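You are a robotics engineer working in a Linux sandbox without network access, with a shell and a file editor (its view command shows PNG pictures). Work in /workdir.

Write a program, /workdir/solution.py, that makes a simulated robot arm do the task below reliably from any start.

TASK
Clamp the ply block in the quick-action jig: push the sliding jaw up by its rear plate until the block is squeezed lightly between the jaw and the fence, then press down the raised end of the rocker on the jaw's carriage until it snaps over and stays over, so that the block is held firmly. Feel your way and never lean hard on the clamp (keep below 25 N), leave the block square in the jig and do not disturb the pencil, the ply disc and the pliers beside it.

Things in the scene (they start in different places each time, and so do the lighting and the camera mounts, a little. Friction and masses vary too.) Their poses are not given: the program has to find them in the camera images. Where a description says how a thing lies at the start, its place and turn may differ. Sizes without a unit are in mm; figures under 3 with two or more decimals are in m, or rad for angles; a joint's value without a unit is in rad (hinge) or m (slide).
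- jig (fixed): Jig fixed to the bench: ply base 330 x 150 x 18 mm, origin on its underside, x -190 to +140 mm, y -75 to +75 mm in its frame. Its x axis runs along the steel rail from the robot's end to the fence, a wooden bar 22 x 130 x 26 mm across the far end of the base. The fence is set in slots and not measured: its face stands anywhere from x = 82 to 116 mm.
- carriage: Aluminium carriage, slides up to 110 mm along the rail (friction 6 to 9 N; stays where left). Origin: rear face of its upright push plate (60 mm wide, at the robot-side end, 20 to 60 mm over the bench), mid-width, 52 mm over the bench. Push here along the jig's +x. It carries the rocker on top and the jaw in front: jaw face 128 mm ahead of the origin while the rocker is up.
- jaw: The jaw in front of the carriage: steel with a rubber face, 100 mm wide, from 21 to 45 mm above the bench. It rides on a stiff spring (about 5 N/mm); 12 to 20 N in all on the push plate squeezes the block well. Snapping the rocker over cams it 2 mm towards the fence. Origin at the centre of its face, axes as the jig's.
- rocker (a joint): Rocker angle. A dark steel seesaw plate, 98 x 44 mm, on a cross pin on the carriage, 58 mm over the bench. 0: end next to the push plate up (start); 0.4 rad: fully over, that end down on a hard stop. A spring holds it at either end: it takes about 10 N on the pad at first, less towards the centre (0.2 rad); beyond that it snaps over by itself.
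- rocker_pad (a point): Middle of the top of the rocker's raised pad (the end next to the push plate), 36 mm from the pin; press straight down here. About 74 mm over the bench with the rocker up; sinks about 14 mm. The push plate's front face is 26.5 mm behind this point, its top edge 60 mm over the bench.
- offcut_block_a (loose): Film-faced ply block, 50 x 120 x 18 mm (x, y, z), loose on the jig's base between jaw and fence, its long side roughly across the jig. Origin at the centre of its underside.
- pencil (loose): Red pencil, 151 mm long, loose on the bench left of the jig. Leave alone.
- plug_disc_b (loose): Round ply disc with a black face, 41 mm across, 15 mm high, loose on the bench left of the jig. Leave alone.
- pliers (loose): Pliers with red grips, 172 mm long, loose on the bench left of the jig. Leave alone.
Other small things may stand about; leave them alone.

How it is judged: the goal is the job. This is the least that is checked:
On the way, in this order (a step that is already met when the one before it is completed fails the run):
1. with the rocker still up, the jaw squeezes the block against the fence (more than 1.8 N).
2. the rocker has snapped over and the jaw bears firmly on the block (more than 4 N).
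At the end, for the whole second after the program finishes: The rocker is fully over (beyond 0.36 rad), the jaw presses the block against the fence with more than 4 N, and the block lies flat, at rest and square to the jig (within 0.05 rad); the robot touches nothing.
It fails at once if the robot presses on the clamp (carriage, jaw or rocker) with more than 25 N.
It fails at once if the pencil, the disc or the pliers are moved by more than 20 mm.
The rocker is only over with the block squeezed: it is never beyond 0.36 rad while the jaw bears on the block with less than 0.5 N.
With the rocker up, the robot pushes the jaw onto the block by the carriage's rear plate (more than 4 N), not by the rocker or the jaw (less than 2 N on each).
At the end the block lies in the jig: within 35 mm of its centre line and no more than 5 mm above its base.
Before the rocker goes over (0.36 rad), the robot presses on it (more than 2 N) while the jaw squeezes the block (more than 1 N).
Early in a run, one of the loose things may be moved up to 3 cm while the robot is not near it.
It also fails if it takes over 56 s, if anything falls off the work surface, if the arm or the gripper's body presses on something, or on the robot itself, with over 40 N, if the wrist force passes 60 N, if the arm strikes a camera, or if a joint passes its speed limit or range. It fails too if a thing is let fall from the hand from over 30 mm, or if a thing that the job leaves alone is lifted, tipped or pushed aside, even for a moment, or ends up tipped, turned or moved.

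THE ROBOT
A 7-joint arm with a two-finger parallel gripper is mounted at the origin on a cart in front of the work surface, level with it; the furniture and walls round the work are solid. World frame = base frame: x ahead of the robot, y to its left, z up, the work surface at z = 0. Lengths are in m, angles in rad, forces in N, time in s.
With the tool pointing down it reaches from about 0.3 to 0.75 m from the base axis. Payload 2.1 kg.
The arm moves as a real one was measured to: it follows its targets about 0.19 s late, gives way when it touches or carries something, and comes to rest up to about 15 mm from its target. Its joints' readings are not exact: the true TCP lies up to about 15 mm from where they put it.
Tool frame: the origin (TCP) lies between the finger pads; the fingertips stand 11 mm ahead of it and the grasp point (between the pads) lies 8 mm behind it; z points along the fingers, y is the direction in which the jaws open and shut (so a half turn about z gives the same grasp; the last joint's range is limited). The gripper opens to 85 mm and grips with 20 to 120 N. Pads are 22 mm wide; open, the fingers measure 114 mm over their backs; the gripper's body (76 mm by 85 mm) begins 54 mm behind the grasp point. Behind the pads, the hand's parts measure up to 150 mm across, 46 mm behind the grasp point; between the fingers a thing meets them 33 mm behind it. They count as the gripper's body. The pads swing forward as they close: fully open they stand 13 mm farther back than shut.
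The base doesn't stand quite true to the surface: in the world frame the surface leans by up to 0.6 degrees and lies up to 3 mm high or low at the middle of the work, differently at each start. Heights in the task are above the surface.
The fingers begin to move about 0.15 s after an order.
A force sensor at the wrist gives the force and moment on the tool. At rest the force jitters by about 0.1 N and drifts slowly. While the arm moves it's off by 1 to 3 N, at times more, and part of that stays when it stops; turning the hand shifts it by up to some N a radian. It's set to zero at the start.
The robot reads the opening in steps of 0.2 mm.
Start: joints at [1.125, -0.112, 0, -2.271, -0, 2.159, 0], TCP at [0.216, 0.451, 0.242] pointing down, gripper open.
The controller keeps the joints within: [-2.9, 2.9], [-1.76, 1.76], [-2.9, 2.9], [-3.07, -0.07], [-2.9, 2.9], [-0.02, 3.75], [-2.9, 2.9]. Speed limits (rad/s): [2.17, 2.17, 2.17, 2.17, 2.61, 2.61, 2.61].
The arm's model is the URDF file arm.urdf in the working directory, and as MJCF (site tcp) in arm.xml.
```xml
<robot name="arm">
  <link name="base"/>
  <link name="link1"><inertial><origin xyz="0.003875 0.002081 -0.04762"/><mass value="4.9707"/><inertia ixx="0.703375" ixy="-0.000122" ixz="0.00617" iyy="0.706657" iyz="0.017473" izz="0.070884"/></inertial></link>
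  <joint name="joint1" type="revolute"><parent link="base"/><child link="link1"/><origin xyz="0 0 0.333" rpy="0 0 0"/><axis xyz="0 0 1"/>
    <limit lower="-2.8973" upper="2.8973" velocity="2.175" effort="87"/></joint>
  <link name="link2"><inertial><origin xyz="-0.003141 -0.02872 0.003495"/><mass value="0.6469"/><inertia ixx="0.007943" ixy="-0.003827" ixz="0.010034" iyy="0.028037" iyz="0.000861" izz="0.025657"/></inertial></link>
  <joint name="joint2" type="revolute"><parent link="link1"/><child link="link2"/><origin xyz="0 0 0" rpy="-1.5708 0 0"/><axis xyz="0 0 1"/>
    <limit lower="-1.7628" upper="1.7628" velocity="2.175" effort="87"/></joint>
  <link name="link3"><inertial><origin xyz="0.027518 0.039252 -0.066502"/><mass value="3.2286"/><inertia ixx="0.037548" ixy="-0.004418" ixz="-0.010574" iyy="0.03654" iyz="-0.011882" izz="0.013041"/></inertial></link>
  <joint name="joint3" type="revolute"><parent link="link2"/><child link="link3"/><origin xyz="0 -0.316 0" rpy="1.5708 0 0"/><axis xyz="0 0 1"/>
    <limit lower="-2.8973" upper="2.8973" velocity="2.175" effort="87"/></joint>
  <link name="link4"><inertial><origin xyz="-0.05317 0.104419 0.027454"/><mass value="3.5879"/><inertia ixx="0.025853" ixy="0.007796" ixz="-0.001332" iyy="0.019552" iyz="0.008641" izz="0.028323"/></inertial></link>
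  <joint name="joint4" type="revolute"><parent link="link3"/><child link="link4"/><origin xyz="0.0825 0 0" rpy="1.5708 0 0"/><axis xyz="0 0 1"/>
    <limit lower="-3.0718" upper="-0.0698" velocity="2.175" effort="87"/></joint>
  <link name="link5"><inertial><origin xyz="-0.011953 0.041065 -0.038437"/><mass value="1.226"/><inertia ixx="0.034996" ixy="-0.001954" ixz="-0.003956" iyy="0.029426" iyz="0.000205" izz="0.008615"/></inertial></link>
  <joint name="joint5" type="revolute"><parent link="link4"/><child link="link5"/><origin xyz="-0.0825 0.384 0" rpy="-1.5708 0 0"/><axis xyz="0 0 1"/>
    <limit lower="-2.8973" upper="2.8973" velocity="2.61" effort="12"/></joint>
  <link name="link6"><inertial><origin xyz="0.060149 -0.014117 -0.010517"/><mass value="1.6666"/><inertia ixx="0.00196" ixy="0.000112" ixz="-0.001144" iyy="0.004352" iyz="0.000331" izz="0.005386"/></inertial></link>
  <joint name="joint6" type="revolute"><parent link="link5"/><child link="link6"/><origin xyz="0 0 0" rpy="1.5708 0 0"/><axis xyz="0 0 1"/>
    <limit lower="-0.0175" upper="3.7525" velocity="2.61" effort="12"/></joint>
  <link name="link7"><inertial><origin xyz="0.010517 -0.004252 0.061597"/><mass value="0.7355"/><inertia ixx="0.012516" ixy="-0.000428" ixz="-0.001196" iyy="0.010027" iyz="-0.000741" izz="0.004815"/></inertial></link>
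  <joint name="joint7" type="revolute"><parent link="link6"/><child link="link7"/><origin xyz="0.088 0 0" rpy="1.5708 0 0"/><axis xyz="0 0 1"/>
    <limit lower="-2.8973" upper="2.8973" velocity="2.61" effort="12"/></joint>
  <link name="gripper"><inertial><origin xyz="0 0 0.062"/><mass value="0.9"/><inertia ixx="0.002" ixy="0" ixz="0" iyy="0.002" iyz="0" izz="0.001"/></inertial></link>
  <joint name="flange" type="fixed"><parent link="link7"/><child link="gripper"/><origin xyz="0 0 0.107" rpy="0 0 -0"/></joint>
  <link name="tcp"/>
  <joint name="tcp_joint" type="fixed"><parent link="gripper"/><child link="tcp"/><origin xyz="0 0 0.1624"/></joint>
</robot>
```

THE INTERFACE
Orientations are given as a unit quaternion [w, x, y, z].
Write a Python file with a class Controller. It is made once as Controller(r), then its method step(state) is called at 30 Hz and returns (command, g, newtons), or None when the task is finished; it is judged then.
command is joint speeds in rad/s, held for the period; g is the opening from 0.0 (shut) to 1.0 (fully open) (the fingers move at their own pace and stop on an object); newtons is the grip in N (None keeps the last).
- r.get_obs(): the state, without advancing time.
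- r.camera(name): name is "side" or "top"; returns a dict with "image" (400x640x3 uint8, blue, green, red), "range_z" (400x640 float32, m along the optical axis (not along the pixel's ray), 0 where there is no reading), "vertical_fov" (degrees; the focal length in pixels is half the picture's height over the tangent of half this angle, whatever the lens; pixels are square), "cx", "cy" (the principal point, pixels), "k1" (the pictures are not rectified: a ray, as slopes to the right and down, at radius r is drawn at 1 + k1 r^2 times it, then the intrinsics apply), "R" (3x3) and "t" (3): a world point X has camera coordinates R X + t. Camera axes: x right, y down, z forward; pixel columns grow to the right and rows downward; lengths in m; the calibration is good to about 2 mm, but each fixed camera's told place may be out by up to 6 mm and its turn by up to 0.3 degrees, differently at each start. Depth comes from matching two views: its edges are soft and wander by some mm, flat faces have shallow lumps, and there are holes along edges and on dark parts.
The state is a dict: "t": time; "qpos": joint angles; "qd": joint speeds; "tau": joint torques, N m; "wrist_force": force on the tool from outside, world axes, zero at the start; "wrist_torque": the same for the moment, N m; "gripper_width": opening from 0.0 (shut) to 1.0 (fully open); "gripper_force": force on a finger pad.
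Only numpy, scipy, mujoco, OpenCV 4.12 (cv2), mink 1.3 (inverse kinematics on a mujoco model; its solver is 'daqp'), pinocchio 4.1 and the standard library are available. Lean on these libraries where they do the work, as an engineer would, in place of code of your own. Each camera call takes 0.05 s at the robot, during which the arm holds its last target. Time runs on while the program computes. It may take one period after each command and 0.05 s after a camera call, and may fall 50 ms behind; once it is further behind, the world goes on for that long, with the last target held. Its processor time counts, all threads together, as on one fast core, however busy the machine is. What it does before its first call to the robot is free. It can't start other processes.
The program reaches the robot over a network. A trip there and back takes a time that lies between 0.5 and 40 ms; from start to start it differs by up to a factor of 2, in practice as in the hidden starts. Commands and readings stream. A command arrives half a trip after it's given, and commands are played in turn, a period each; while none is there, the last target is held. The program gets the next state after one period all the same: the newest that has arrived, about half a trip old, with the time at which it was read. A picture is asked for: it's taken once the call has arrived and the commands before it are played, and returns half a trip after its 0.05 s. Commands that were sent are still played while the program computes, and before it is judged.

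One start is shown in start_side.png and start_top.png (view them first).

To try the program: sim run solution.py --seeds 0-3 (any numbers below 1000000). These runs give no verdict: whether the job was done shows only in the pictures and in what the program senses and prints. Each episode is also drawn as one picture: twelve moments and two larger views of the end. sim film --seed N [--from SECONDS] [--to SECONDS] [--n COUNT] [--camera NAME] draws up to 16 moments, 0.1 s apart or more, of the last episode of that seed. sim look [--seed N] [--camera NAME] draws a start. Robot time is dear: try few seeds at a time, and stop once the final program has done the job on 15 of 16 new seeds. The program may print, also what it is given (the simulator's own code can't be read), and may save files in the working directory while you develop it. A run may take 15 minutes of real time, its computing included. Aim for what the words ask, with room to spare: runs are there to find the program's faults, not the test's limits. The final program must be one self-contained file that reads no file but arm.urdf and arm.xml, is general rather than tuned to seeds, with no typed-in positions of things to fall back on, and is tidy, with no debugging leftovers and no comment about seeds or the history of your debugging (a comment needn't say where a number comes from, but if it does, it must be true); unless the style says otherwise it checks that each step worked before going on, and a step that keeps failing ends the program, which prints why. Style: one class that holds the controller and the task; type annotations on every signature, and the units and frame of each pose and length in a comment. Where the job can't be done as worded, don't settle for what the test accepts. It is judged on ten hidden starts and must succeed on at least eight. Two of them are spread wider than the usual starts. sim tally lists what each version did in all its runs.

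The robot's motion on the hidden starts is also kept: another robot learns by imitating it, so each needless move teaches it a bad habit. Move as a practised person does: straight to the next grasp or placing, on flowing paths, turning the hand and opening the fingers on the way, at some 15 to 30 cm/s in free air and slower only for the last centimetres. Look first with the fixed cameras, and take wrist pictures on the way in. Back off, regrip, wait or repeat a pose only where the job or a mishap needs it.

View /workdir/start_side.png

View /workdir/start_top.png

```bash
cd /workdir; ls -la; cat arm.xml; sim --help; sim run --help; sim look --help; sim film --help; nproc
```

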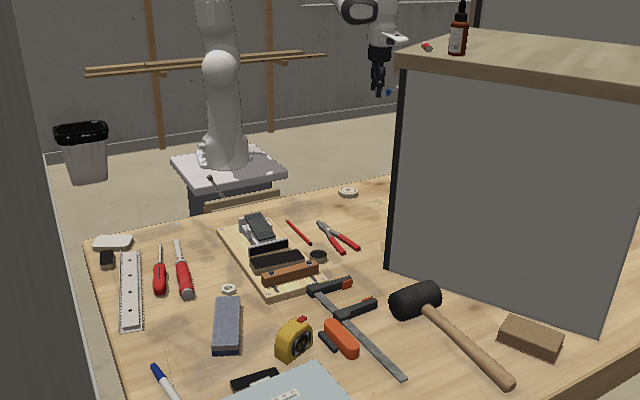

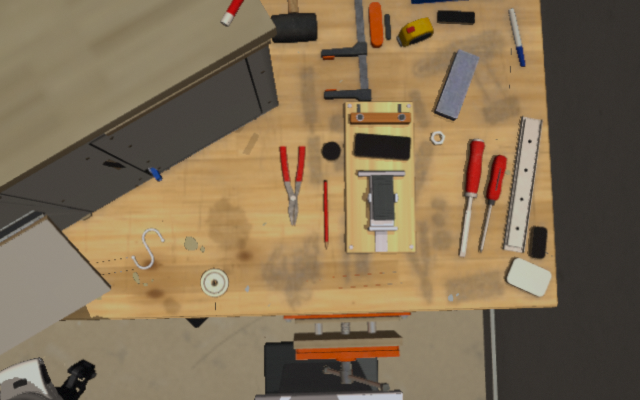

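```text
total 640
drwxr-xr-x  3 agent agent   4096 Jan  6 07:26 .
drwxr-xr-x 23 root  root    4096 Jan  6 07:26 ..
-rw-r--r--  1 agent agent   3563 Jan  1  1970 arm.urdf
-rw-r--r--  1 agent agent   2533 Jan  1  1970 arm.xml
drwxr-xr-x  2 agent agent   4096 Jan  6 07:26 pics
-rw-r--r--  1 agent agent 323448 Jan  1  1970 start_side.png
-rw-r--r--  1 agent agent 307888 Jan  1  1970 start_top.png
<mujoco model="arm">
  <compiler angle="radian" eulerseq="XYZ"/>
  <worldbody>
    <body name="link1" pos="0 0 0.333" euler="0 0 0">
      <joint name="joint1" axis="0 0 1" range="-2.8973 2.8973" armature="0.186"/>
      <inertial pos="0.003875 0.002081 -0.04762" mass="4.9707" fullinertia="0.703375 0.706657 0.070884 -0.000122 0.00617 0.017473"/>
      <body name="link2" pos="0 0 0" euler="-1.5708 0 0">
        <joint name="joint2" axis="0 0 1" range="-1.7628 1.7628" armature="0.12"/>
        <inertial pos="-0.003141 -0.02872 0.003495" mass="0.6469" fullinertia="0.007943 0.028037 0.025657 -0.003827 0.010034 0.000861"/>
        <body name="link3" pos="0 -0.316 0" euler="1.5708 0 0">
          <joint name="joint3" axis="0 0 1" range="-2.8973 2.8973" armature="0.113"/>
          <inertial pos="0.027518 0.039252 -0.066502" mass="3.2286" fullinertia="0.037548 0.03654 0.013041 -0.004418 -0.010574 -0.011882"/>
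          <body name="link4" pos="0.0825 0 0" euler="1.5708 0 0">
            <joint name="joint4" axis="0 0 1" range="-3.0718 -0.0698" armature="0.0824"/>
            <inertial pos="-0.05317 0.104419 0.027454" mass="3.5879" fullinertia="0.025853 0.019552 0.028323 0.007796 -0.001332 0.008641"/>
            <body name="link5" pos="-0.0825 0.384 0" euler="-1.5708 0 0">
              <joint name="joint5" axis="0 0 1" range="-2.8973 2.8973" armature="0.0737"/>
              <inertial pos="-0.011953 0.041065 -0.038437" mass="1.226" fullinertia="0.034996 0.029426 0.008615 -0.001954 -0.003956 0.000205"/>
              <body name="link6" pos="0 0 0" euler="1.5708 0 0">
                <joint name="joint6" axis="0 0 1" range="-0.0175 3.7525" armature="0.0347"/>
                <inertial pos="0.060149 -0.014117 -0.010517" mass="1.6666" fullinertia="0.00196 0.004352 0.005386 0.000112 -0.001144 0.000331"/>
                <body name="link7" pos="0.088 0 0" euler="1.5708 0 0">
                  <joint name="joint7" axis="0 0 1" range="-2.8973 2.8973" armature="0.0344"/>
                  <inertial pos="0.010517 -0.004252 0.061597" mass="0.7355" fullinertia="0.012516 0.010027 0.004815 -0.000428 -0.001196 -0.000741"/>
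                  <body name="gripper" pos="0 0 0.107" euler="0 0 -0">
                    <inertial pos="0 0 0.062" mass="0.9" diaginertia="0.002 0.002 0.001"/>
                    <site name="tcp" pos="0 0 0.1624"/>
                  </body>
                </body>
              </body>
            </body>
          </body>
        </body>
      </body>
    </body>
  </worldbody>
</mujoco>usage: sim [-h] {run,look,film,tally} ...

positional arguments:
  {run,look,film,tally}

options:
  -h, --help            show this help message and exit
usage: sim run [-h] [--seeds SEEDS] [--film] program

positional arguments:
  program

options:
  -h, --help     show this help message and exit
  --seeds SEEDS
  --film
usage: sim look [-h] [--seed SEED] [--camera CAMERA]

options:
  -h, --help       show this help message and exit
  --seed SEED
  --camera CAMERA
usage: sim film [-h] [--seed SEED] [--from START] [--to STOP] [--n N]
                [--camera CAMERA]

options:
  -h, --help       show this help message and exit
  --seed SEED
  --from START
  --to STOP
  --n N
  --camera CAMERA
4
```

```bash
cd /workdir; mkdir -p data; cat > cap.py <<'E'
import pickle, os, glob, time
class Controller:
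    def __init__(s, r):
        s.r=r
    def step(s, st):
        d={'st':st}
        for n in ('top','side'): d[n]=s.r.camera(n)
        d['top2']=s.r.camera('top')
        k=int(time.time()*1000)
        pickle.dump(d,open(f'/workdir/data/c{k}.pkl','wb'))
        print(k, st, {n:{a:b for a,b in d[n].items() if a not in('image','range_z')} for n in ('top','side')})
        return None
E
time sim run cap.py --seeds 0-7; ls data pics
```

```text
seed 0: ran (1.49 s)
  peaks (forces smoothed over 0.04 s; joint_speed as a share of its limit): {'wrist_N': 0.03, 'joint_speed': 0.0}
  printed:
    1799220434565 {'t': 0.0, 'qpos': array([ 1.12499882e+00, -1.10749887e-01,  2.82556353e-06, -2.27082369e+00,
           -1.70785494e-07,  2.15912196e+00,  2.60053171e-06]), 'qd': array([-1.34016932e-03, -4.11963975e-05, -1.15516750e-03,  4.77839324e-04,
            7.41184927e-04,  1.53487730e-03,  1.33531404e-04]), 'tau': array([ -0.07067989, -26.50357751,  -0.18207093,  22.41458205,
             0.57650193,   2.44022342,   0.04301614]), 'wrist_force': array([0., 0., 0.]), 'wrist_torque': array([-0.00214796, -0.00138938, -0.00323088]), 'gripper_force': 0.0, 'gripper_width': 0.9989929742388759} {'top': {'vertical_fov': 35.086897579913405, 'cx': 315.14170416343296, 'cy': 201.15680591819975, 'k1': -0.0626816225606568, 'R': array([[ 0.00267126, -0.99998913, -0.00382104],
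           [-0.99580809, -0.0023107 , -0.09143804],
           [ 0.09142821,  0.00404928, -0.99580344]]), 't': array([0.05168227, 0.57724044, 1.33811483])}, 'side': {'vertical_fov': 41.430875471185836, 'cx': 319.46721459031437, 'cy': 197.79751527631342, 'k1': -0.06171141224880455, 'R': array([[ 0.48727312,  0.87317632, -0.01131462],
           [ 0.38499073, -0.22643646, -0.8947115 ],
           [-0.78380294,  0.43161284, -0.44650119]]), 't': array([-0.2881534 , -0.13285253,  1.7633989 ])}}
seed 1: ran (1.51 s)
  peaks (forces smoothed over 0.04 s; joint_speed as a share of its limit): {'wrist_N': 0.03, 'joint_speed': 0.0}
  printed:
    1799220434742 {'t': 0.0, 'qpos': array([ 1.12500038e+00, -1.10731135e-01,  3.17566019e-07, -2.27081795e+00,
            3.24499850e-07,  2.15912510e+00, -8.66449287e-07]), 'qd': array([-0.00114133,  0.00021489,  0.00151774,  0.00146378,  0.00109415,
            0.00130355,  0.00054247]), 'tau': array([ -0.20440058, -26.27593658,  -0.32395252,  22.49978667,
             0.58276702,   2.46164129,   0.0435713 ]), 'wrist_force': array([0., 0., 0.]), 'wrist_torque': array([ 0.00318826, -0.0072946 ,  0.00215818]), 'gripper_force': 0.0, 'gripper_width': 0.9989929742388759} {'top': {'vertical_fov': 35.086897579913405, 'cx': 315.14170416343296, 'cy': 201.15680591819975, 'k1': -0.0626816225606568, 'R': array([[-0.01923075, -0.99979703,  0.00600716],
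           [-0.998085  ,  0.01884382, -0.05891717],
           [ 0.05879202, -0.00712868, -0.9982448 ]]), 't': array([0.04598948, 0.5427942 , 1.34961892])}, 'side': {'vertical_fov': 41.430875471185836, 'cx': 319.46721459031437, 'cy': 197.79751527631342, 'k1': -0.06171141224880455, 'R': array([[ 0.47264113,  0.88112772, -0.01497707],
           [ 0.40374628, -0.23161546, -0.88506679],
           [-0.7833258 ,  0.41227203, -0.46522303]]), 't': array([-0.27710652, -0.16507051,  1.78627891])}}
seed 2: ran (1.51 s)
  peaks (forces smoothed over 0.04 s; joint_speed as a share of its limit): {'wrist_N': 0.04, 'joint_speed': 0.0}
  printed:
    1799220434531 {'t': 0.0, 'qpos': array([ 1.12500223e+00, -1.10751967e-01,  1.41679992e-06, -2.27082519e+00,
           -1.23404946e-06,  2.15912780e+00,  4.02219154e-07]), 'qd': array([ 0.00077072,  0.00096693,  0.00080354, -0.00124037,  0.00075124,
            0.00015755,  0.00012686]), 'tau': array([ -0.03775157, -26.5543098 ,  -0.15098227,  22.39575325,
             0.57708737,   2.43591126,   0.03828351]), 'wrist_force': array([0., 0., 0.]), 'wrist_torque': array([ 0.00080295,  0.00418906, -0.00228152]), 'gripper_force': 0.0, 'gripper_width': 0.9989929742388759} {'top': {'vertical_fov': 35.086897579913405, 'cx': 315.14170416343296, 'cy': 201.15680591819975, 'k1': -0.0626816225606568, 'R': array([[-0.02934355, -0.99949202, -0.01243591],
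           [-0.99547611,  0.03034589, -0.09003577],
           [ 0.09036741,  0.00973768, -0.99586089]]), 't': array([0.05759169, 0.5594859 , 1.36078246])}, 'side': {'vertical_fov': 41.430875471185836, 'cx': 319.46721459031437, 'cy': 197.79751527631342, 'k1': -0.06171141224880455, 'R': array([[ 0.50065477,  0.86562705, -0.00588299],
           [ 0.38979563, -0.23150469, -0.89132763],
           [-0.77291925,  0.44395427, -0.45332157]]), 't': array([-0.32655075, -0.13951904,  1.78179826])}}
seed 3: ran (1.5 s)
  peaks (forces smoothed over 0.04 s; joint_speed as a share of its limit): {'wrist_N': 0.03, 'joint_speed': 0.0}
  printed:
    1799220434440 {'t': 0.0, 'qpos': array([ 1.12496647e+00, -1.10750328e-01, -2.38063569e-07, -2.27082370e+00,
            2.52120393e-06,  2.15912503e+00,  9.59943167e-07]), 'qd': array([ 8.18106849e-05,  7.33536323e-04, -3.53212910e-04, -5.58883306e-04,
            2.56567771e-04, -1.11499797e-03, -1.91141413e-04]), 'tau': array([  0.21307914, -26.54855515,   0.11748715,  22.39263185,
             0.57907282,   2.43782808,   0.04247297]), 'wrist_force': array([0., 0., 0.]), 'wrist_torque': array([-0.00212193, -0.00294986, -0.00451085]), 'gripper_force': 0.0, 'gripper_width': 0.9989929742388759} {'top': {'vertical_fov': 35.086897579913405, 'cx': 315.14170416343296, 'cy': 201.15680591819975, 'k1': -0.0626816225606568, 'R': array([[-0.01244391, -0.99990156, -0.00648199],
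           [-0.99633394,  0.0129477 , -0.08456382],
           [ 0.08463943,  0.00540592, -0.99639698]]), 't': array([0.04716666, 0.55572725, 1.35607714])}, 'side': {'vertical_fov': 41.430875471185836, 'cx': 319.46721459031437, 'cy': 197.79751527631342, 'k1': -0.06171141224880455, 'R': array([[ 0.49544652,  0.86819753,  0.02767292],
           [ 0.42675265, -0.21553591, -0.87830886],
           [-0.75658107,  0.44696456, -0.47729211]]), 't': array([-0.3259588 , -0.18162034,  1.75450798])}}
seed 4: ran (1.51 s)
  peaks (forces smoothed over 0.04 s; joint_speed as a share of its limit): {'wrist_N': 0.03, 'joint_speed': 0.0}
  printed:
    1799220454081 {'t': 0.0, 'qpos': array([ 1.12500088e+00, -1.10730716e-01,  8.56729977e-07, -2.27081525e+00,
            6.85264917e-07,  2.15912404e+00, -2.69122466e-06]), 'qd': array([-0.00037347, -0.0007017 , -0.00107047, -0.00034955,  0.00027465,
           -0.0004198 , -0.00011806]), 'tau': array([ -0.13209852, -26.28234535,  -0.25194766,  22.49640452,
             0.5787713 ,   2.46581962,   0.03782861]), 'wrist_force': array([0., 0., 0.]), 'wrist_torque': array([ 0.00837854, -0.00601782,  0.00899759]), 'gripper_force': 0.0, 'gripper_width': 0.9989929742388759} {'top': {'vertical_fov': 35.086897579913405, 'cx': 315.14170416343296, 'cy': 201.15680591819975, 'k1': -0.0626816225606568, 'R': array([[-0.03282389, -0.99943226,  0.00759921],
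           [-0.99559951,  0.0320284 , -0.08806706],
           [ 0.08777367, -0.01045647, -0.99608556]]), 't': array([0.04992178, 0.58006097, 1.33291786])}, 'side': {'vertical_fov': 41.430875471185836, 'cx': 319.46721459031437, 'cy': 197.79751527631342, 'k1': -0.06171141224880455, 'R': array([[ 0.46430033,  0.88547173,  0.01910543],
           [ 0.41488368, -0.19838615, -0.88798337],
           [-0.78249392,  0.4202175 , -0.45947852]]), 't': array([-0.28083526, -0.15144099,  1.77768829])}}
seed 5: ran (1.52 s)
  peaks (forces smoothed over 0.04 s; joint_speed as a share of its limit): {'wrist_N': 0.03, 'joint_speed': 0.0}
  printed:
    1799220454112 {'t': 0.0, 'qpos': array([ 1.12500105e+00, -1.10754995e-01,  5.59089153e-07, -2.27082853e+00,
            1.19447353e-06,  2.15912378e+00, -2.92437342e-06]), 'qd': array([-0.00072674, -0.00136357,  0.00027063, -0.00062108,  0.00033094,
           -0.00183061, -0.00094227]), 'tau': array([ -0.09917783, -26.57462773,  -0.21691997,  22.38376806,
             0.57345376,   2.43361087,   0.0447684 ]), 'wrist_force': array([0., 0., 0.]), 'wrist_torque': array([-0.00070808,  0.00189531,  0.00303821]), 'gripper_force': 0.0, 'gripper_width': 0.9989929742388759} {'top': {'vertical_fov': 35.086897579913405, 'cx': 315.14170416343296, 'cy': 201.15680591819975, 'k1': -0.0626816225606568, 'R': array([[-0.01983128, -0.99978177, -0.00656744],
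           [-0.99485294,  0.02038552, -0.09925753],
           [ 0.09936975,  0.00456523, -0.99504011]]), 't': array([0.04865767, 0.56526724, 1.35427414])}, 'side': {'vertical_fov': 41.430875471185836, 'cx': 319.46721459031437, 'cy': 197.79751527631342, 'k1': -0.06171141224880455, 'R': array([[ 0.4982357 ,  0.86699494, -0.00899771],
           [ 0.38131747, -0.228428  , -0.89577767],
           [-0.77869004,  0.44287744, -0.4444113 ]]), 't': array([-0.31817472, -0.1366507 ,  1.78713919])}}
seed 6: ran (1.51 s)
  peaks (forces smoothed over 0.04 s; joint_speed as a share of its limit): {'wrist_N': 0.03, 'joint_speed': 0.0}
  printed:
    1799220454696 {'t': 0.0, 'qpos': array([ 1.12499859e+00, -1.10738124e-01,  5.36938674e-07, -2.27081954e+00,
           -1.77276524e-06,  2.15912625e+00, -6.42910455e-08]), 'qd': array([ 9.64571924e-05, -8.35614748e-04, -5.58479453e-04,  1.21162595e-03,
            4.62995565e-04, -4.41635709e-04,  6.26328852e-05]), 'tau': array([ -0.19525317, -26.33972793,  -0.32131143,  22.47271053,
             0.57448931,   2.45694393,   0.0405283 ]), 'wrist_force': array([0., 0., 0.]), 'wrist_torque': array([0.00368609, 0.00134141, 0.00170963]), 'gripper_force': 0.0, 'gripper_width': 0.9989929742388759} {'top': {'vertical_fov': 35.086897579913405, 'cx': 315.14170416343296, 'cy': 201.15680591819975, 'k1': -0.0626816225606568, 'R': array([[ 0.02381867, -0.99970624, -0.00448281],
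           [-0.99661551, -0.02339165, -0.07880583],
           [ 0.07867782,  0.00634469, -0.9968799 ]]), 't': array([0.01751712, 0.55633495, 1.36932633])}, 'side': {'vertical_fov': 41.430875471185836, 'cx': 319.46721459031437, 'cy': 197.79751527631342, 'k1': -0.06171141224880455, 'R': array([[ 0.50532226,  0.86292837,  0.00201059],
           [ 0.40055264, -0.23249462, -0.88628654],
           [-0.76433435,  0.44866566, -0.46313295]]), 't': array([-0.33265448, -0.15295313,  1.76884467])}}
seed 7: ran (1.5 s)
  peaks (forces smoothed over 0.04 s; joint_speed as a share of its limit): {'wrist_N': 0.03, 'joint_speed': 0.0}
  printed:
    1799220455119 {'t': 0.0, 'qpos': array([ 1.12499562e+00, -1.10755774e-01, -1.41589443e-07, -2.27083012e+00,
            7.91664266e-07,  2.15912424e+00, -3.23785258e-07]), 'qd': array([-1.67446673e-05,  5.16998224e-04,  9.84007353e-04, -3.77367360e-04,
            3.67067625e-04,  6.15958532e-05, -3.78956971e-04]), 'tau': array([  0.03048523, -26.61420533,  -0.0895958 ,  22.37933276,
             0.57429282,   2.4258432 ,   0.04289569]), 'wrist_force': array([0., 0., 0.]), 'wrist_torque': array([-0.00449951,  0.00301325,  0.00816309]), 'gripper_force': 0.0, 'gripper_width': 0.9989929742388759} {'top': {'vertical_fov': 35.086897579913405, 'cx': 315.14170416343296, 'cy': 201.15680591819975, 'k1': -0.0626816225606568, 'R': array([[-0.01587319, -0.99971167,  0.01801745],
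           [-0.99680113,  0.01441018, -0.07861203],
           [ 0.07832973, -0.01920764, -0.99674245]]), 't': array([0.0246628 , 0.55287508, 1.33724434])}, 'side': {'vertical_fov': 41.430875471185836, 'cx': 319.46721459031437, 'cy': 197.79751527631342, 'k1': -0.06171141224880455, 'R': array([[ 0.48789188,  0.87244453,  0.02832045],
           [ 0.39931818, -0.19422309, -0.89600356],
           [-0.77621292,  0.44846174, -0.44314283]]), 't': array([-0.29705611, -0.14395139,  1.76483141])}}
8 run
data:
c1799220434440.pkl
c1799220434531.pkl
c1799220434565.pkl
c1799220434742.pkl
c1799220454081.pkl
c1799220454112.pkl
c1799220454696.pkl
c1799220455119.pkl

pics:

real	0m41.278s
user	0m0.075s
sys	0m0.012s
```

```bash
cd /workdir/data; i=0; for f in 4565 4742 4531 4440; do mv c179922043$f.pkl s$i.pkl; i=$((i+1)); done; for f in 4081 4112 4696 5119; do mv c179922045$f.pkl s$i.pkl; i=$((i+1)); done; cd ..
cat > viz.py <<'E'
import pickle, numpy as np, cv2
def cloud(c):
    f=200/np.tan(np.radians(c['vertical_fov'])/2)
    v,u=np.mgrid[:400,:640]
    d=np.stack([(u-c['cx'])/f,(v-c['cy'])/f],-1); p=d.copy()
    for _ in range(6): p=d/(1+c['k1']*(p**2).sum(-1,keepdims=True))
    z=c['range_z']; X=np.concatenate([p*z[...,None],z[...,None]],-1)
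    return (X-c['t'])@c['R'], z>0
def proj(c,X):
    f=200/np.tan(np.radians(c['vertical_fov'])/2)
    Y=X@c['R'].T+c['t']; p=Y[...,:2]/Y[...,2:]
    p=p*(1+c['k1']*(p**2).sum(-1,keepdims=True))
    return p*f+[c['cx'],c['cy']]
if __name__=='__main__':
    D=[pickle.load(open(f'data/s{i}.pkl','rb')) for i in range(8)]
    cv2.imwrite('a.png',np.vstack([np.hstack([D[2*j+i]['top']['image'] for i in range(2)]) for j in range(4)]))
    r=[];r2=[]
    for d in D:
        c=d['top'];P,ok=cloud(c)
        u,v=proj(c,np.array([.5,-.05,0])).astype(int)
        sl=np.s_[60:290,300:460]
        im=cv2.resize(c['image'][sl],None,fx=3,fy=3,interpolation=cv2.INTER_CUBIC)
        h=cv2.applyColorMap(np.clip((P[...,2]+.01)/.1*255,0,255).astype(np.uint8),cv2.COLORMAP_TURBO);h[~ok]=0
        r.append(im);r2.append(cv2.resize(h[sl],None,fx=3,fy=3,interpolation=cv2.INTER_NEAREST))
    cv2.imwrite('b.png',np.vstack([np.hstack(r[:4]),np.hstack(r2[:4])]))
E
python3 viz.py
```

View /workdir/a.png

View /workdir/b.png

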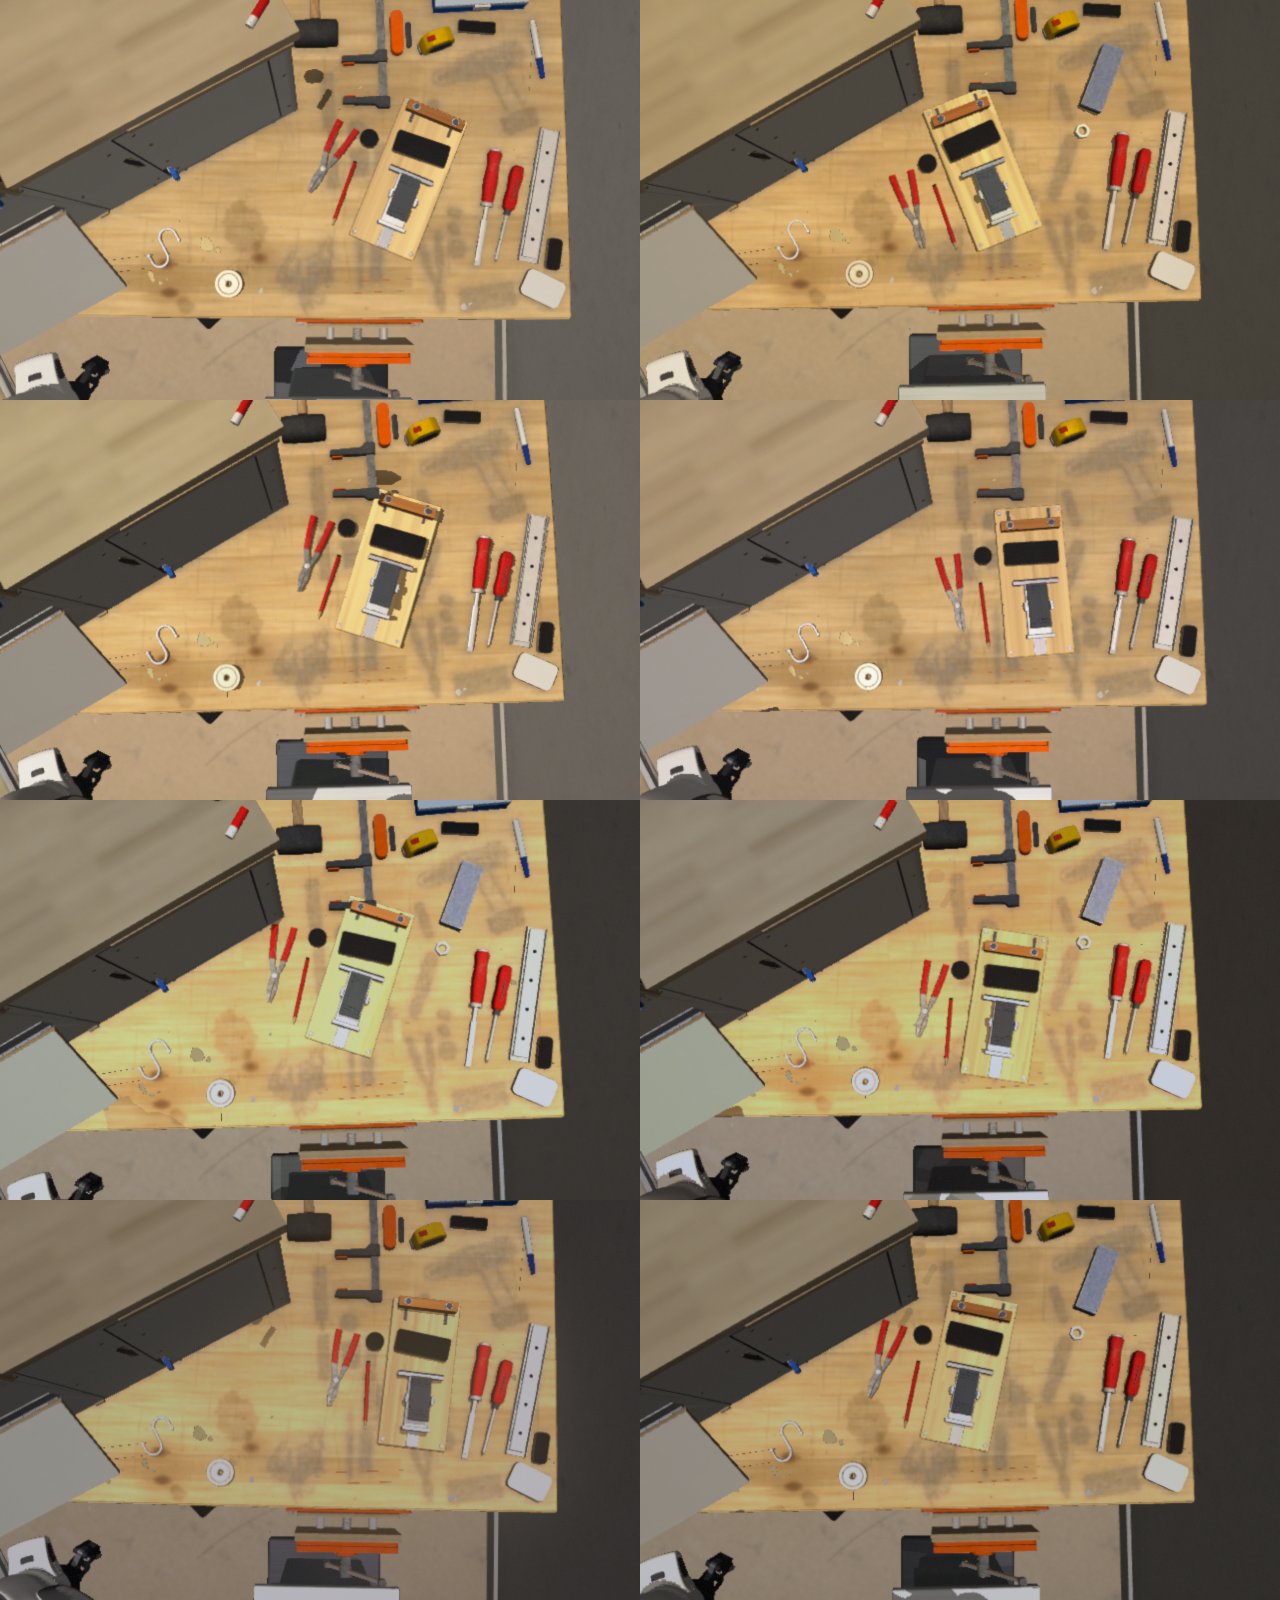

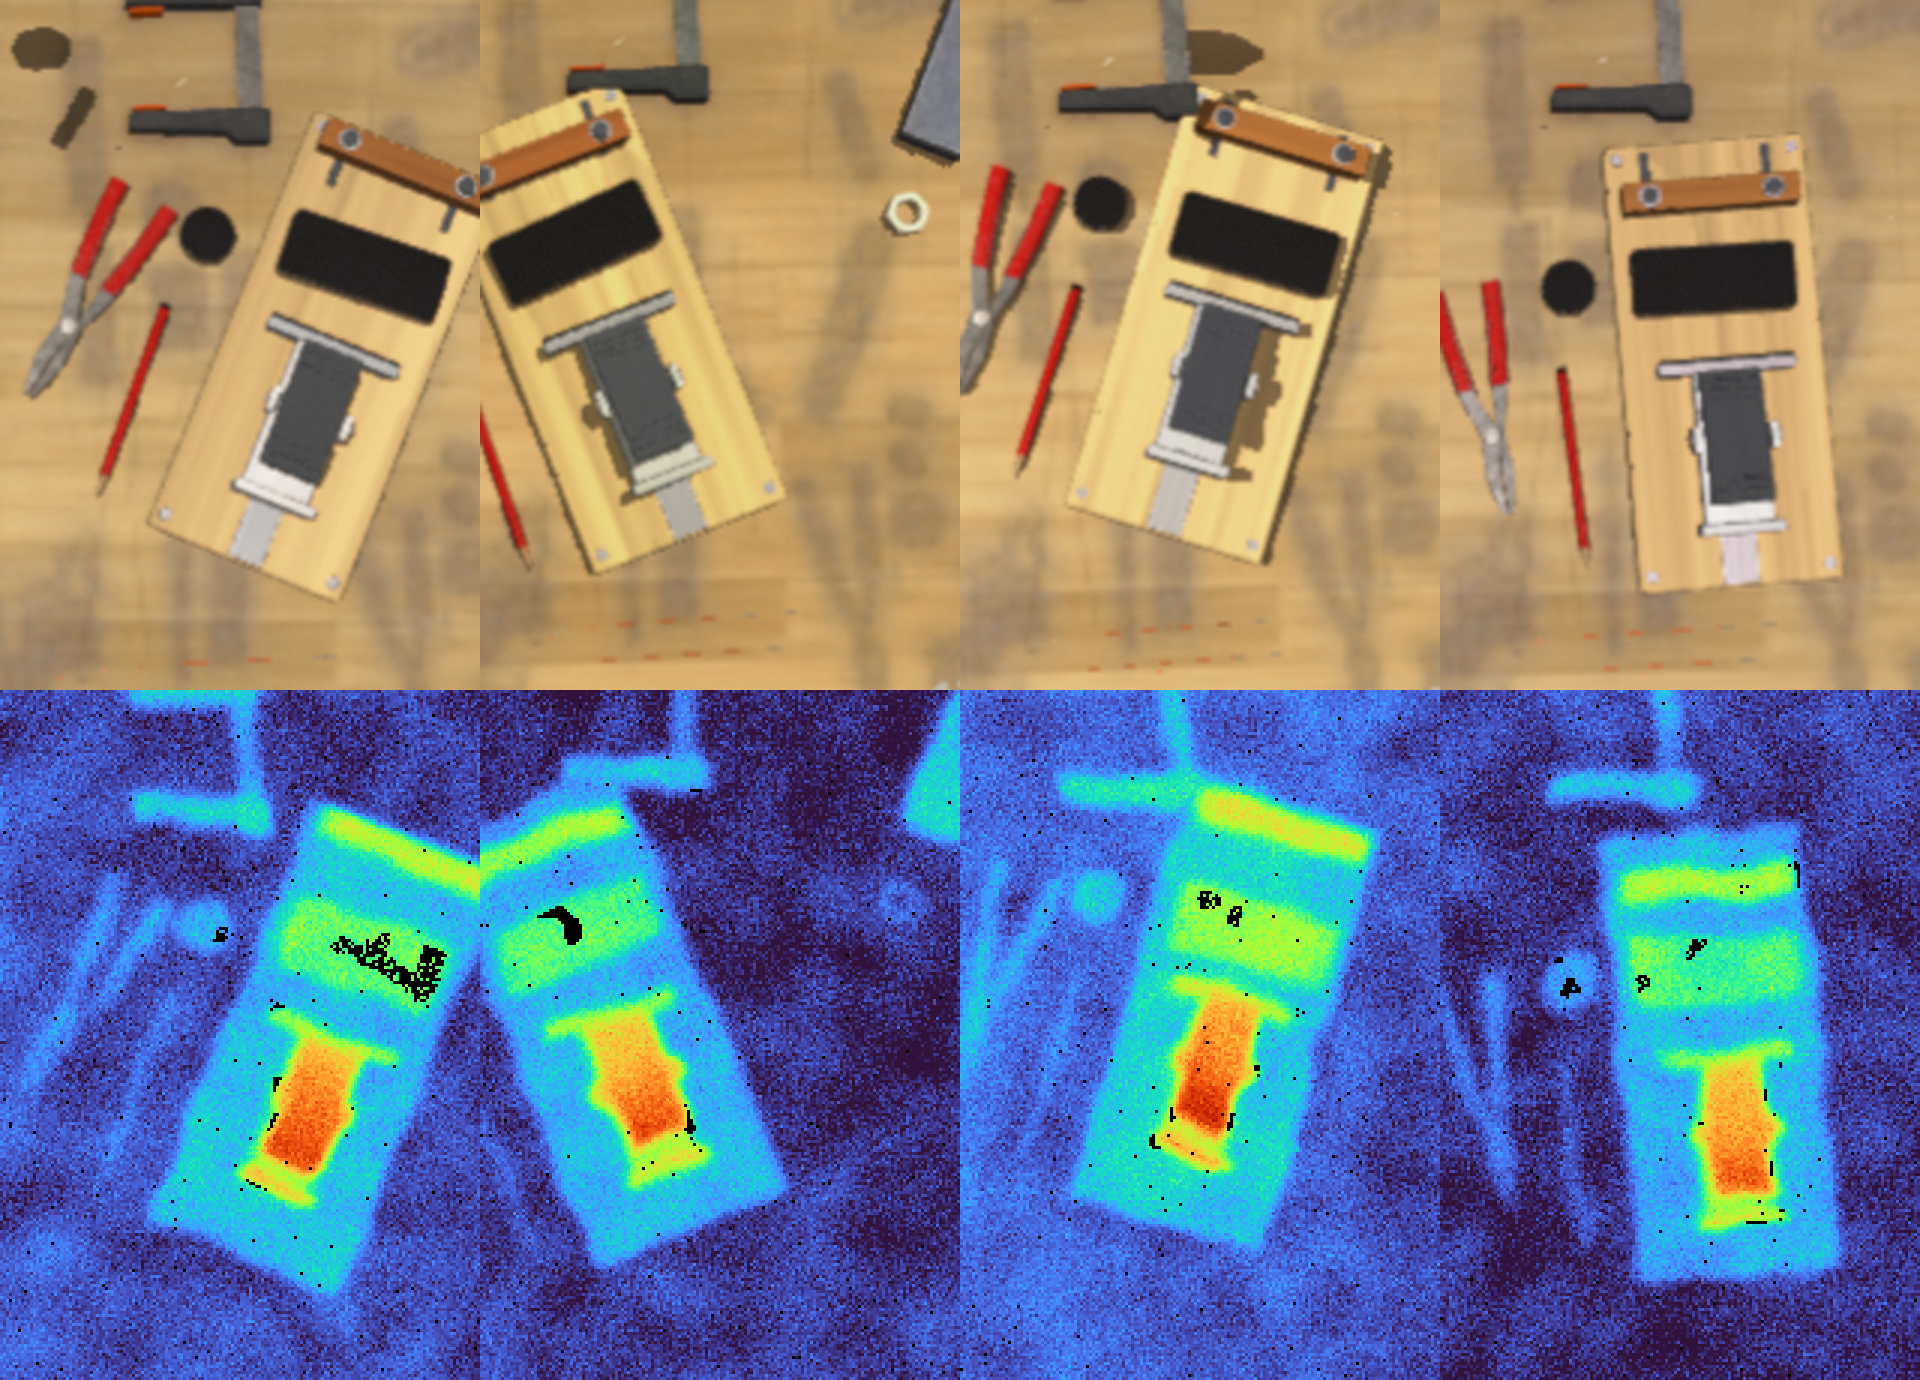

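```bash
cd /workdir; cat > p1.py <<'E'
import pickle, numpy as np, cv2, time
from viz import *
from scipy.optimize import least_squares
from scipy.special import expit
def plane(P):
    P=P[np.abs(P[:,2])<.03][::7]
    A=np.c_[P[:,:2],np.ones(len(P))]; w=np.array([0,0,np.median(P[:,2])])
    for tol in (.012,.008,.005,.005):
        k=np.abs(A@w-P[:,2])<tol; w=np.linalg.lstsq(A[k],P[k,2],rcond=None)[0]
    return w
def model(x,y,c,f,s=.0015):
    box=lambda a,b,w: expit((x-a)/s)*expit((b-x)/s)*expit((w-np.abs(y))/s)
    return .018*box(-.19,.14,.075)+.026*box(f,f+.022,.065)+box(c,c+.12,.025)*.03+box(c+.02,c+.118,.022)*(.01-.2*(x-c-.068))+.027*box(c+.118,c+.128,.05)
out=[];oc=[];res=[]
for i in range(8):
    d=pickle.load(open(f'data/s{i}.pkl','rb'));c=d['top']
    P,ok=cloud(c);P=P[ok];P=P[(P[:,0]>.25)&(P[:,0]<.9)&(abs(P[:,1])<.45)]
    w=plane(P);h=P[:,2]-P[:,:2]@w[:2]-w[2]
    g=.005;ij=((P[:,:2]-[.25,-.45])/g).astype(int);n=np.zeros((130,180));H=n.copy()
    np.add.at(n,tuple(ij.T),1);np.add.at(H,tuple(ij.T),np.clip(h,0,.09));H=(H/np.maximum(n,1)).astype(np.float32)
    Hp=cv2.copyMakeBorder(H,44,44,44,44,cv2.BORDER_CONSTANT)
    X,Y=np.mgrid[-44:45,-44:45]*g;best=[]
    for a in np.radians(np.arange(-60,61,4)):
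        x=X*np.cos(a)+Y*np.sin(a);y=-X*np.sin(a)+Y*np.cos(a)
        T=model(x,y,-.145,.1,.003).astype(np.float32)
        m=cv2.matchTemplate(Hp,T,cv2.TM_CCOEFF_NORMED);k=np.unravel_index(m.argmax(),m.shape);best.append((m.max(),.25+g*k[0],-.45+g*k[1],a))
    b=max(best);p=np.array([*b[1:],-.145,.1])
    def loc(p,P):
        D=P[:,:2]-p[:2];return D@[np.cos(p[2]),np.sin(p[2])],D@[-np.sin(p[2]),np.cos(p[2])]
    x,y=loc(p,P);k=(x>-.22)&(x<.16)&(abs(y)<.1)
    for s in(.005,.0015):
        p=least_squares(lambda p:model(*loc(p,P[k]),p[3],p[4],s)-h[k],p,loss='cauchy',f_scale=.005).x
    print(i,round(b[0],2),p.round(4),w.round(4));res.append((p,w))
    from scipy.interpolate import griddata
    gx,gy=np.meshgrid(np.arange(-.03,.15,.001),np.arange(-.07,.07,.001))
    x,y=loc(p,P[k]);out.append(griddata((x-p[3],y),h[k],(gx,gy)))
    W=np.stack([p[0]+(gx+p[3])*np.cos(p[2])-gy*np.sin(p[2]),p[1]+(gx+p[3])*np.sin(p[2])+gy*np.cos(p[2]),gx*0+.06],-1);W[...,2]+=W[...,:2]@w[:2]+w[2]
    uv=proj(c,W).astype(np.float32);oc.append(cv2.remap(c['image'],uv[...,0],uv[...,1],cv2.INTER_CUBIC))
pickle.dump(res,open('data/res.pkl','wb'))
M=np.nanmedian(out,0);print((M[60:80].mean(0)[::2]*1000).round().astype(int))
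for j in(32,42,62,98,135,152):print(j-30,(M[::3,j]*1000).round().astype(int))
im=np.hstack([cv2.applyColorMap(np.clip(M/.09*255,0,255).astype(np.uint8),cv2.COLORMAP_TURBO),np.mean(oc,0).astype(np.uint8)])
im=cv2.resize(im,None,fx=4,fy=4)
S=[cv2.resize(pickle.load(open(f'data/s{i}.pkl','rb'))['side']['image'][170:330,190:370],None,fx=4,fy=4,interpolation=cv2.INTER_CUBIC) for i in(0,1)]
cv2.imwrite('a.png',np.vstack([im,np.hstack(S)]))
for n in('top','side'):
    P,ok=cloud(d[n]);print(n,-d[n]['R'].T@d[n]['t'])
P,ok=cloud(d['top']);print(P[290,100],P[250,60],P[330,30],P[50,200],P[100,270],P[350,360],P[330,360])
E
python3 p1.py
```

View /workdir/a.png

```text
0 0.89 [ 0.654  -0.1628 -0.388  -0.1452  0.1117] [-0.0026  0.006   0.0003]
1 0.7 [ 0.7572  0.2825 -1.0703 -0.1268  0.1165] [-0.0084  0.0028 -0.0001]
2 0.9 [ 0.6597 -0.1324 -0.3084 -0.1428  0.1017] [ 0.0053  0.0088 -0.001 ]
3 0.9 [ 0.6268 -0.1314  0.0746 -0.1531  0.0865] [ 0.0077 -0.0025 -0.0101]
4 0.67 [ 0.7611  0.2691 -1.0516 -0.1705  0.0626] [-0.0077 -0.0012 -0.0007]
5 0.75 [ 0.581  -0.0768 -0.1763 -0.138   0.0863] [-0.0019  0.0081 -0.0025]
6 0.87 [ 0.647  -0.1996 -0.1017 -0.1537  0.1163] [-0.0059 -0.0013  0.0175]
7 0.69 [ 0.7355  0.316  -1.0751 -0.1252  0.1394] [ 0.0104  0.0094 -0.0061]
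[20 21 21 21 22 22 23 23 22 22 23 24 26 32 38 48 53 55 55 52 50 48 46 48
 51 57 65 72 74 77 77 77 77 77 76 75 74 75 73 73 72 72 71 71 70 70 70 70
 69 69 68 67 67 67 68 67 66 65 65 65 65 64 64 63 63 62 62 61 61 60 59 57
 56 53 51 49 47 43 40 37 33 29 28 26 25 24 24 26 28 30]
2 [17 20 20 21 21 16 21 23 20 21 21 23 31 36 41 43 48 51 53 52 55 53 54 53
 50 53 50 51 53 52 50 50 44 37 26 22 21 21 19 20 21 21 22 19 21 19 19]
12 [22 20 23 21 19 18 20 21 19 18 22 22 24 27 32 38 41 44 44 44 46 48 47 47
 48 48 50 50 51 53 53 47 37 30 26 22 22 19 19 20 20 22 22 21 20 19 20]
32 [17 19 22 20 18 20 20 21 21 22 21 21 26 31 38 49 58 69 73 75 76 78 76 78
 76 77 79 77 76 74 62 45 33 23 20 20 21 20 20 21 22 21 19 23 21 21 22]
68 [15 19 18 20 19 19 20 22 24 26 31 38 43 50 56 60 63 67 69 68 68 69 69 71
 69 68 71 69 67 68 63 61 58 52 37 32 23 22 20 21 20 23 19 21 20 21 20]
105 [15 21 19 19 18 19 21 19 18 19 19 22 22 28 35 44 49 55 61 61 61 63 61 63
 60 60 61 62 60 59 56 46 36 28 21 20 20 19 21 19 21 19 21 24 22 20 18]
122 [16 17 19 23 21 25 30 34 41 39 43 43 43 43 45 46 46 47 48 46 48 47 47 46
 46 47 45 46 45 46 44 44 43 44 45 44 42 39 37 33 27 25 18 17 19 18 17]
top [0.446752   0.04237398 1.37590648]
side [ 1.57229862 -0.56025306  0.6615042 ]
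[0.36922267 0.48217519 0.00686076] [0.45527093 0.51616854 0.14704037] [0.446752   0.04237398 1.37590648] [0.73148696 0.18468776 0.50497578] [0.77246958 0.11040991 0.03379482] [0.446752   0.04237398 1.37590648] [ 0.27116779 -0.07897435 -0.02918326]
```

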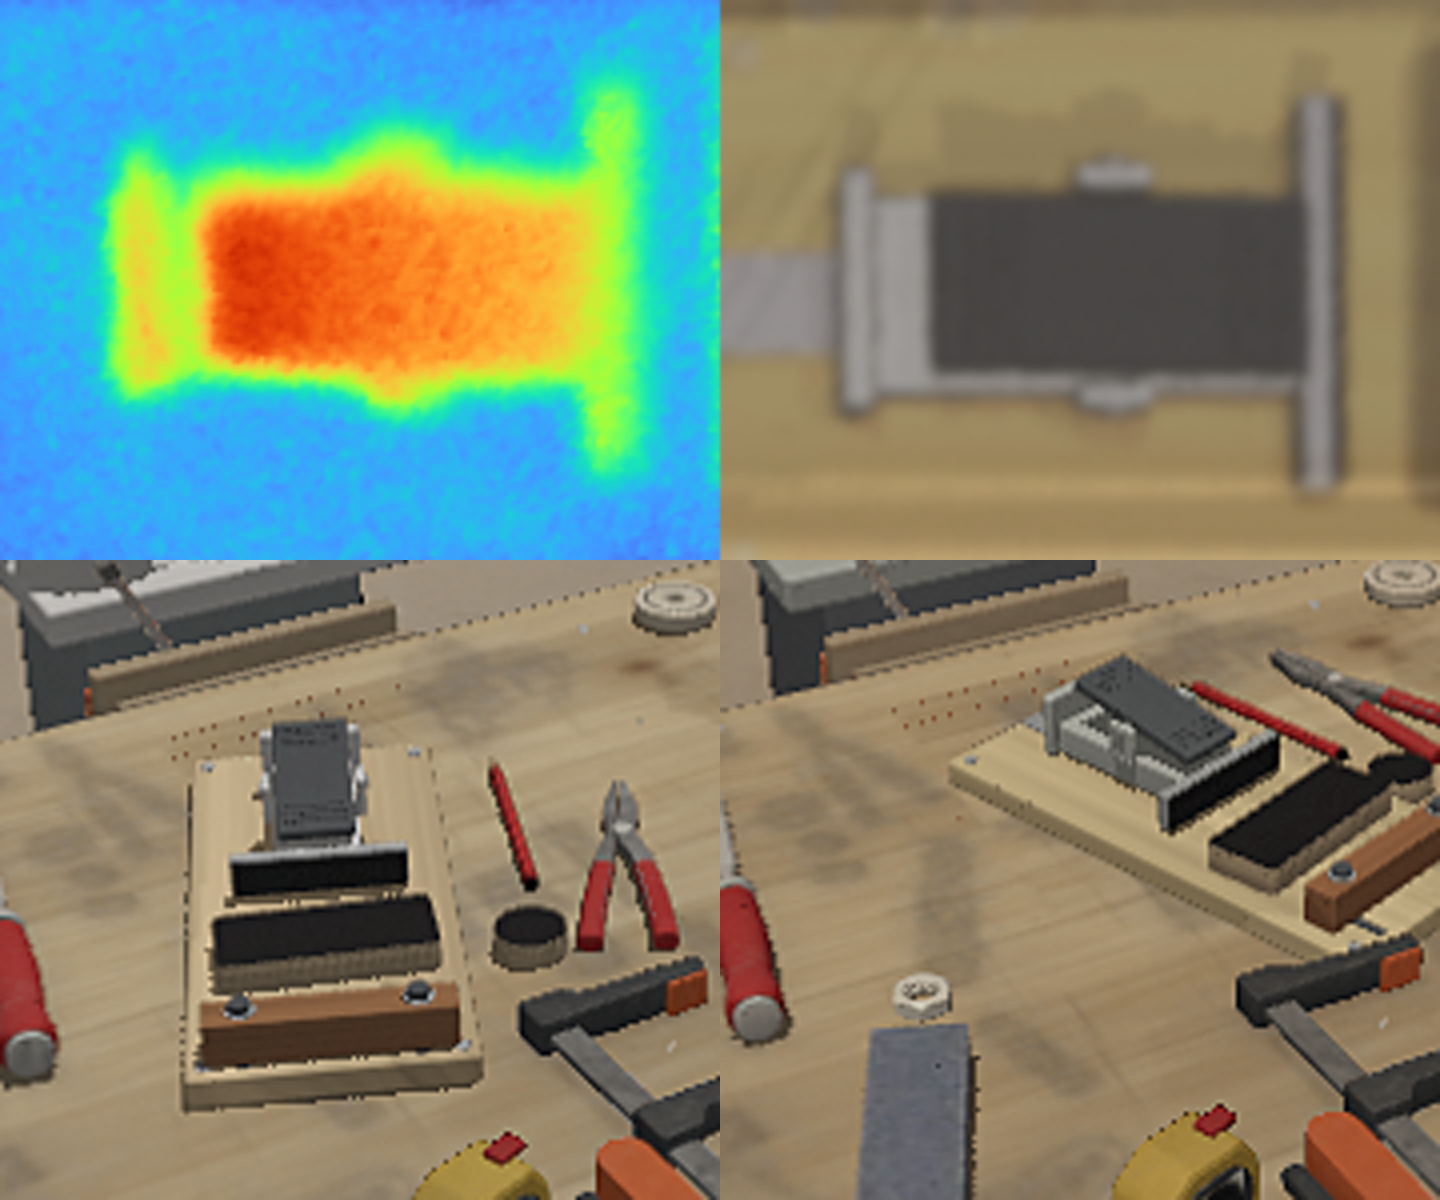

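```bash
cd /workdir; sed -i 's/np.clip(h,0,.09))/np.where(h>.1,0,np.clip(h,0,.09)))/; s/m=cv2.matchTemplate(Hp,T,cv2.TM_CCOEFF_NORMED)/m=-1e3*cv2.matchTemplate(Hp,T,cv2.TM_SQDIFF,mask=((abs(x+.025)<.18)\&(abs(y)<.095)).astype(np.float32))\/2736/' p1.py; python3 p1.py | head -8
cat > exp1.py <<'E'
import pickle, numpy as np, mujoco, mink
from scipy.spatial.transform import Rotation as Ro
RES=pickle.load(open('/workdir/data/res.pkl','rb'))
TS=[pickle.load(open(f'/workdir/data/s{i}.pkl','rb'))['top']['t'] for i in range(8)]
DT=1/30
class Controller:
    def __init__(s,r):
        s.r=r;s.m=mujoco.MjModel.from_xml_path('arm.xml');s.c=mink.Configuration(s.m);s.c2=mink.Configuration(s.m)
        s.task=mink.FrameTask('tcp','site',1.,1.);s.post=mink.PostureTask(s.m,1e-2);s.g=s.run();s.log=[];s.pics=[];s.ph=''
    def fk(s,q):
        s.c2.update(q);T=s.c2.get_transform_frame_to_world('tcp','site');return T.translation().copy(),T.rotation().as_matrix()
    def step(s,st):
        s.st=st
        try: p,yaw=next(s.g)
        except StopIteration:
            pickle.dump((s.log,s.pics,s.p),open(f'/workdir/data/e{s.i}.pkl','wb'));return None
        R=Ro.from_euler('xz',[np.pi,yaw]).as_matrix()
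        s.task.set_target(mink.SE3.from_rotation_and_translation(mink.SO3.from_matrix(R),p))
        v=mink.solve_ik(s.c,[s.task,s.post],DT,'daqp',1e-6);s.c.integrate_inplace(v,DT)
        s.log.append(dict(st,ref=p.copy(),tcp=s.fk(st['qpos'])[0],R=s.fk(st['qpos'])[1],qt=s.c.q.copy(),ph=s.ph))
        return v,0.,40.
    def go(s,p,yaw,T):
        a,b=s.ref.copy(),s.yaw;n=int(T/DT)
        for i in range(1,n+1):
            u=i/n;u=u**3*(10-15*u+6*u*u);s.ref=a+u*(p-a);s.yaw=b+u*(yaw-b);yield s.ref,s.yaw
    def pic(s): s.pics.append((s.r.camera('side'),s.r.get_obs(),s.r.camera('top')))
    def run(s):
        s.pic();s.i=int(np.argmin([np.abs(t-s.pics[0][2]['t']).sum() for t in TS]));p=s.p=RES[s.i][0]
        q=s.st['qpos'];s.c.update(q);s.post.set_target(q);s.ref,R=s.fk(q);s.yaw=np.arctan2(R[1,0],R[0,0])
        e=np.array([np.cos(p[2]),np.sin(p[2]),0]);Z=np.array([0,0,1.]);o=np.r_[p[:2],0]+e*p[3]
        s.ph='fly';yield from s.go(o-.035*e+.125*Z,p[2],2.8);yield from s.go(s.ref,p[2],.6);s.pic()
        s.ph='down';yield from s.go(o-.035*e+.053*Z,p[2],1.);yield from s.go(s.ref,p[2],.6);s.pic()
        s.ph='push';f0=s.st['wrist_force'].copy()
        for i in range(300):
            f=-(s.st['wrist_force']-f0)@e
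            if f>15:break
            s.ref=s.ref+e*DT*(.03 if f<11 else .01);yield s.ref,s.yaw
        s.ph='hold';yield from s.go(s.ref,p[2],.6);s.pic()
        t=s.fk(s.st['qpos'])[0];x=(t-o)@e
        s.ph='back';yield from s.go(o+(x-.008)*e+.053*Z,p[2],.7);yield from s.go(s.ref+.06*Z,p[2],.7);yield from s.go(s.ref+.052*e,p[2],.7);yield from s.go(s.ref,p[2],.4);s.pic()
        s.ph='press';f0=s.st['wrist_force'].copy()
        for i in range(130):
            if (s.st['wrist_force']-f0)[2]>17:break
            s.ref=s.ref-Z*DT*.015;yield s.ref,s.yaw
        s.ph='up';yield from s.go(s.ref+.1*Z,p[2],1.2);s.pic()
E
sim run exp1.py --seeds 0-1; ls pics
```

```text
0 -0.06 [ 0.654  -0.1628 -0.388  -0.1452  0.1117] [-0.0026  0.006   0.0003]
1 -0.05 [ 0.6386 -0.0163  0.3508 -0.1484  0.0954] [-0.0084  0.0028 -0.0001]
2 -0.05 [ 0.6597 -0.1324 -0.3084 -0.1428  0.1017] [ 0.0053  0.0088 -0.001 ]
3 -0.05 [ 0.6268 -0.1314  0.0746 -0.1531  0.0865] [ 0.0077 -0.0025 -0.0101]
4 -0.05 [ 0.658  -0.0767 -0.3389 -0.1422  0.1055] [-0.0077 -0.0012 -0.0007]
5 -0.07 [ 0.5811 -0.0768 -0.1763 -0.1381  0.0862] [-0.0019  0.0081 -0.0025]
6 -0.08 [ 0.647  -0.1996 -0.1017 -0.1537  0.1163] [-0.0059 -0.0013  0.0175]
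7 -0.05 [ 0.6467 -0.021  -0.2206 -0.1489  0.0911] [ 0.0104  0.0094 -0.0061]
seed 0: ran (19.33 s)
  peaks (forces smoothed over 0.04 s; joint_speed as a share of its limit): {'wrist_N': 17.56, 'joint_speed': 0.29}
seed 1: ran (19.24 s)
  peaks (forces smoothed over 0.04 s; joint_speed as a share of its limit): {'wrist_N': 16.93, 'joint_speed': 0.26}
seed 0 drawn, picture: /workdir/pics/film_10_0.png
seed 1 drawn, picture: /workdir/pics/film_10_1.png
2 run
film_10_0.png
film_10_1.png
```

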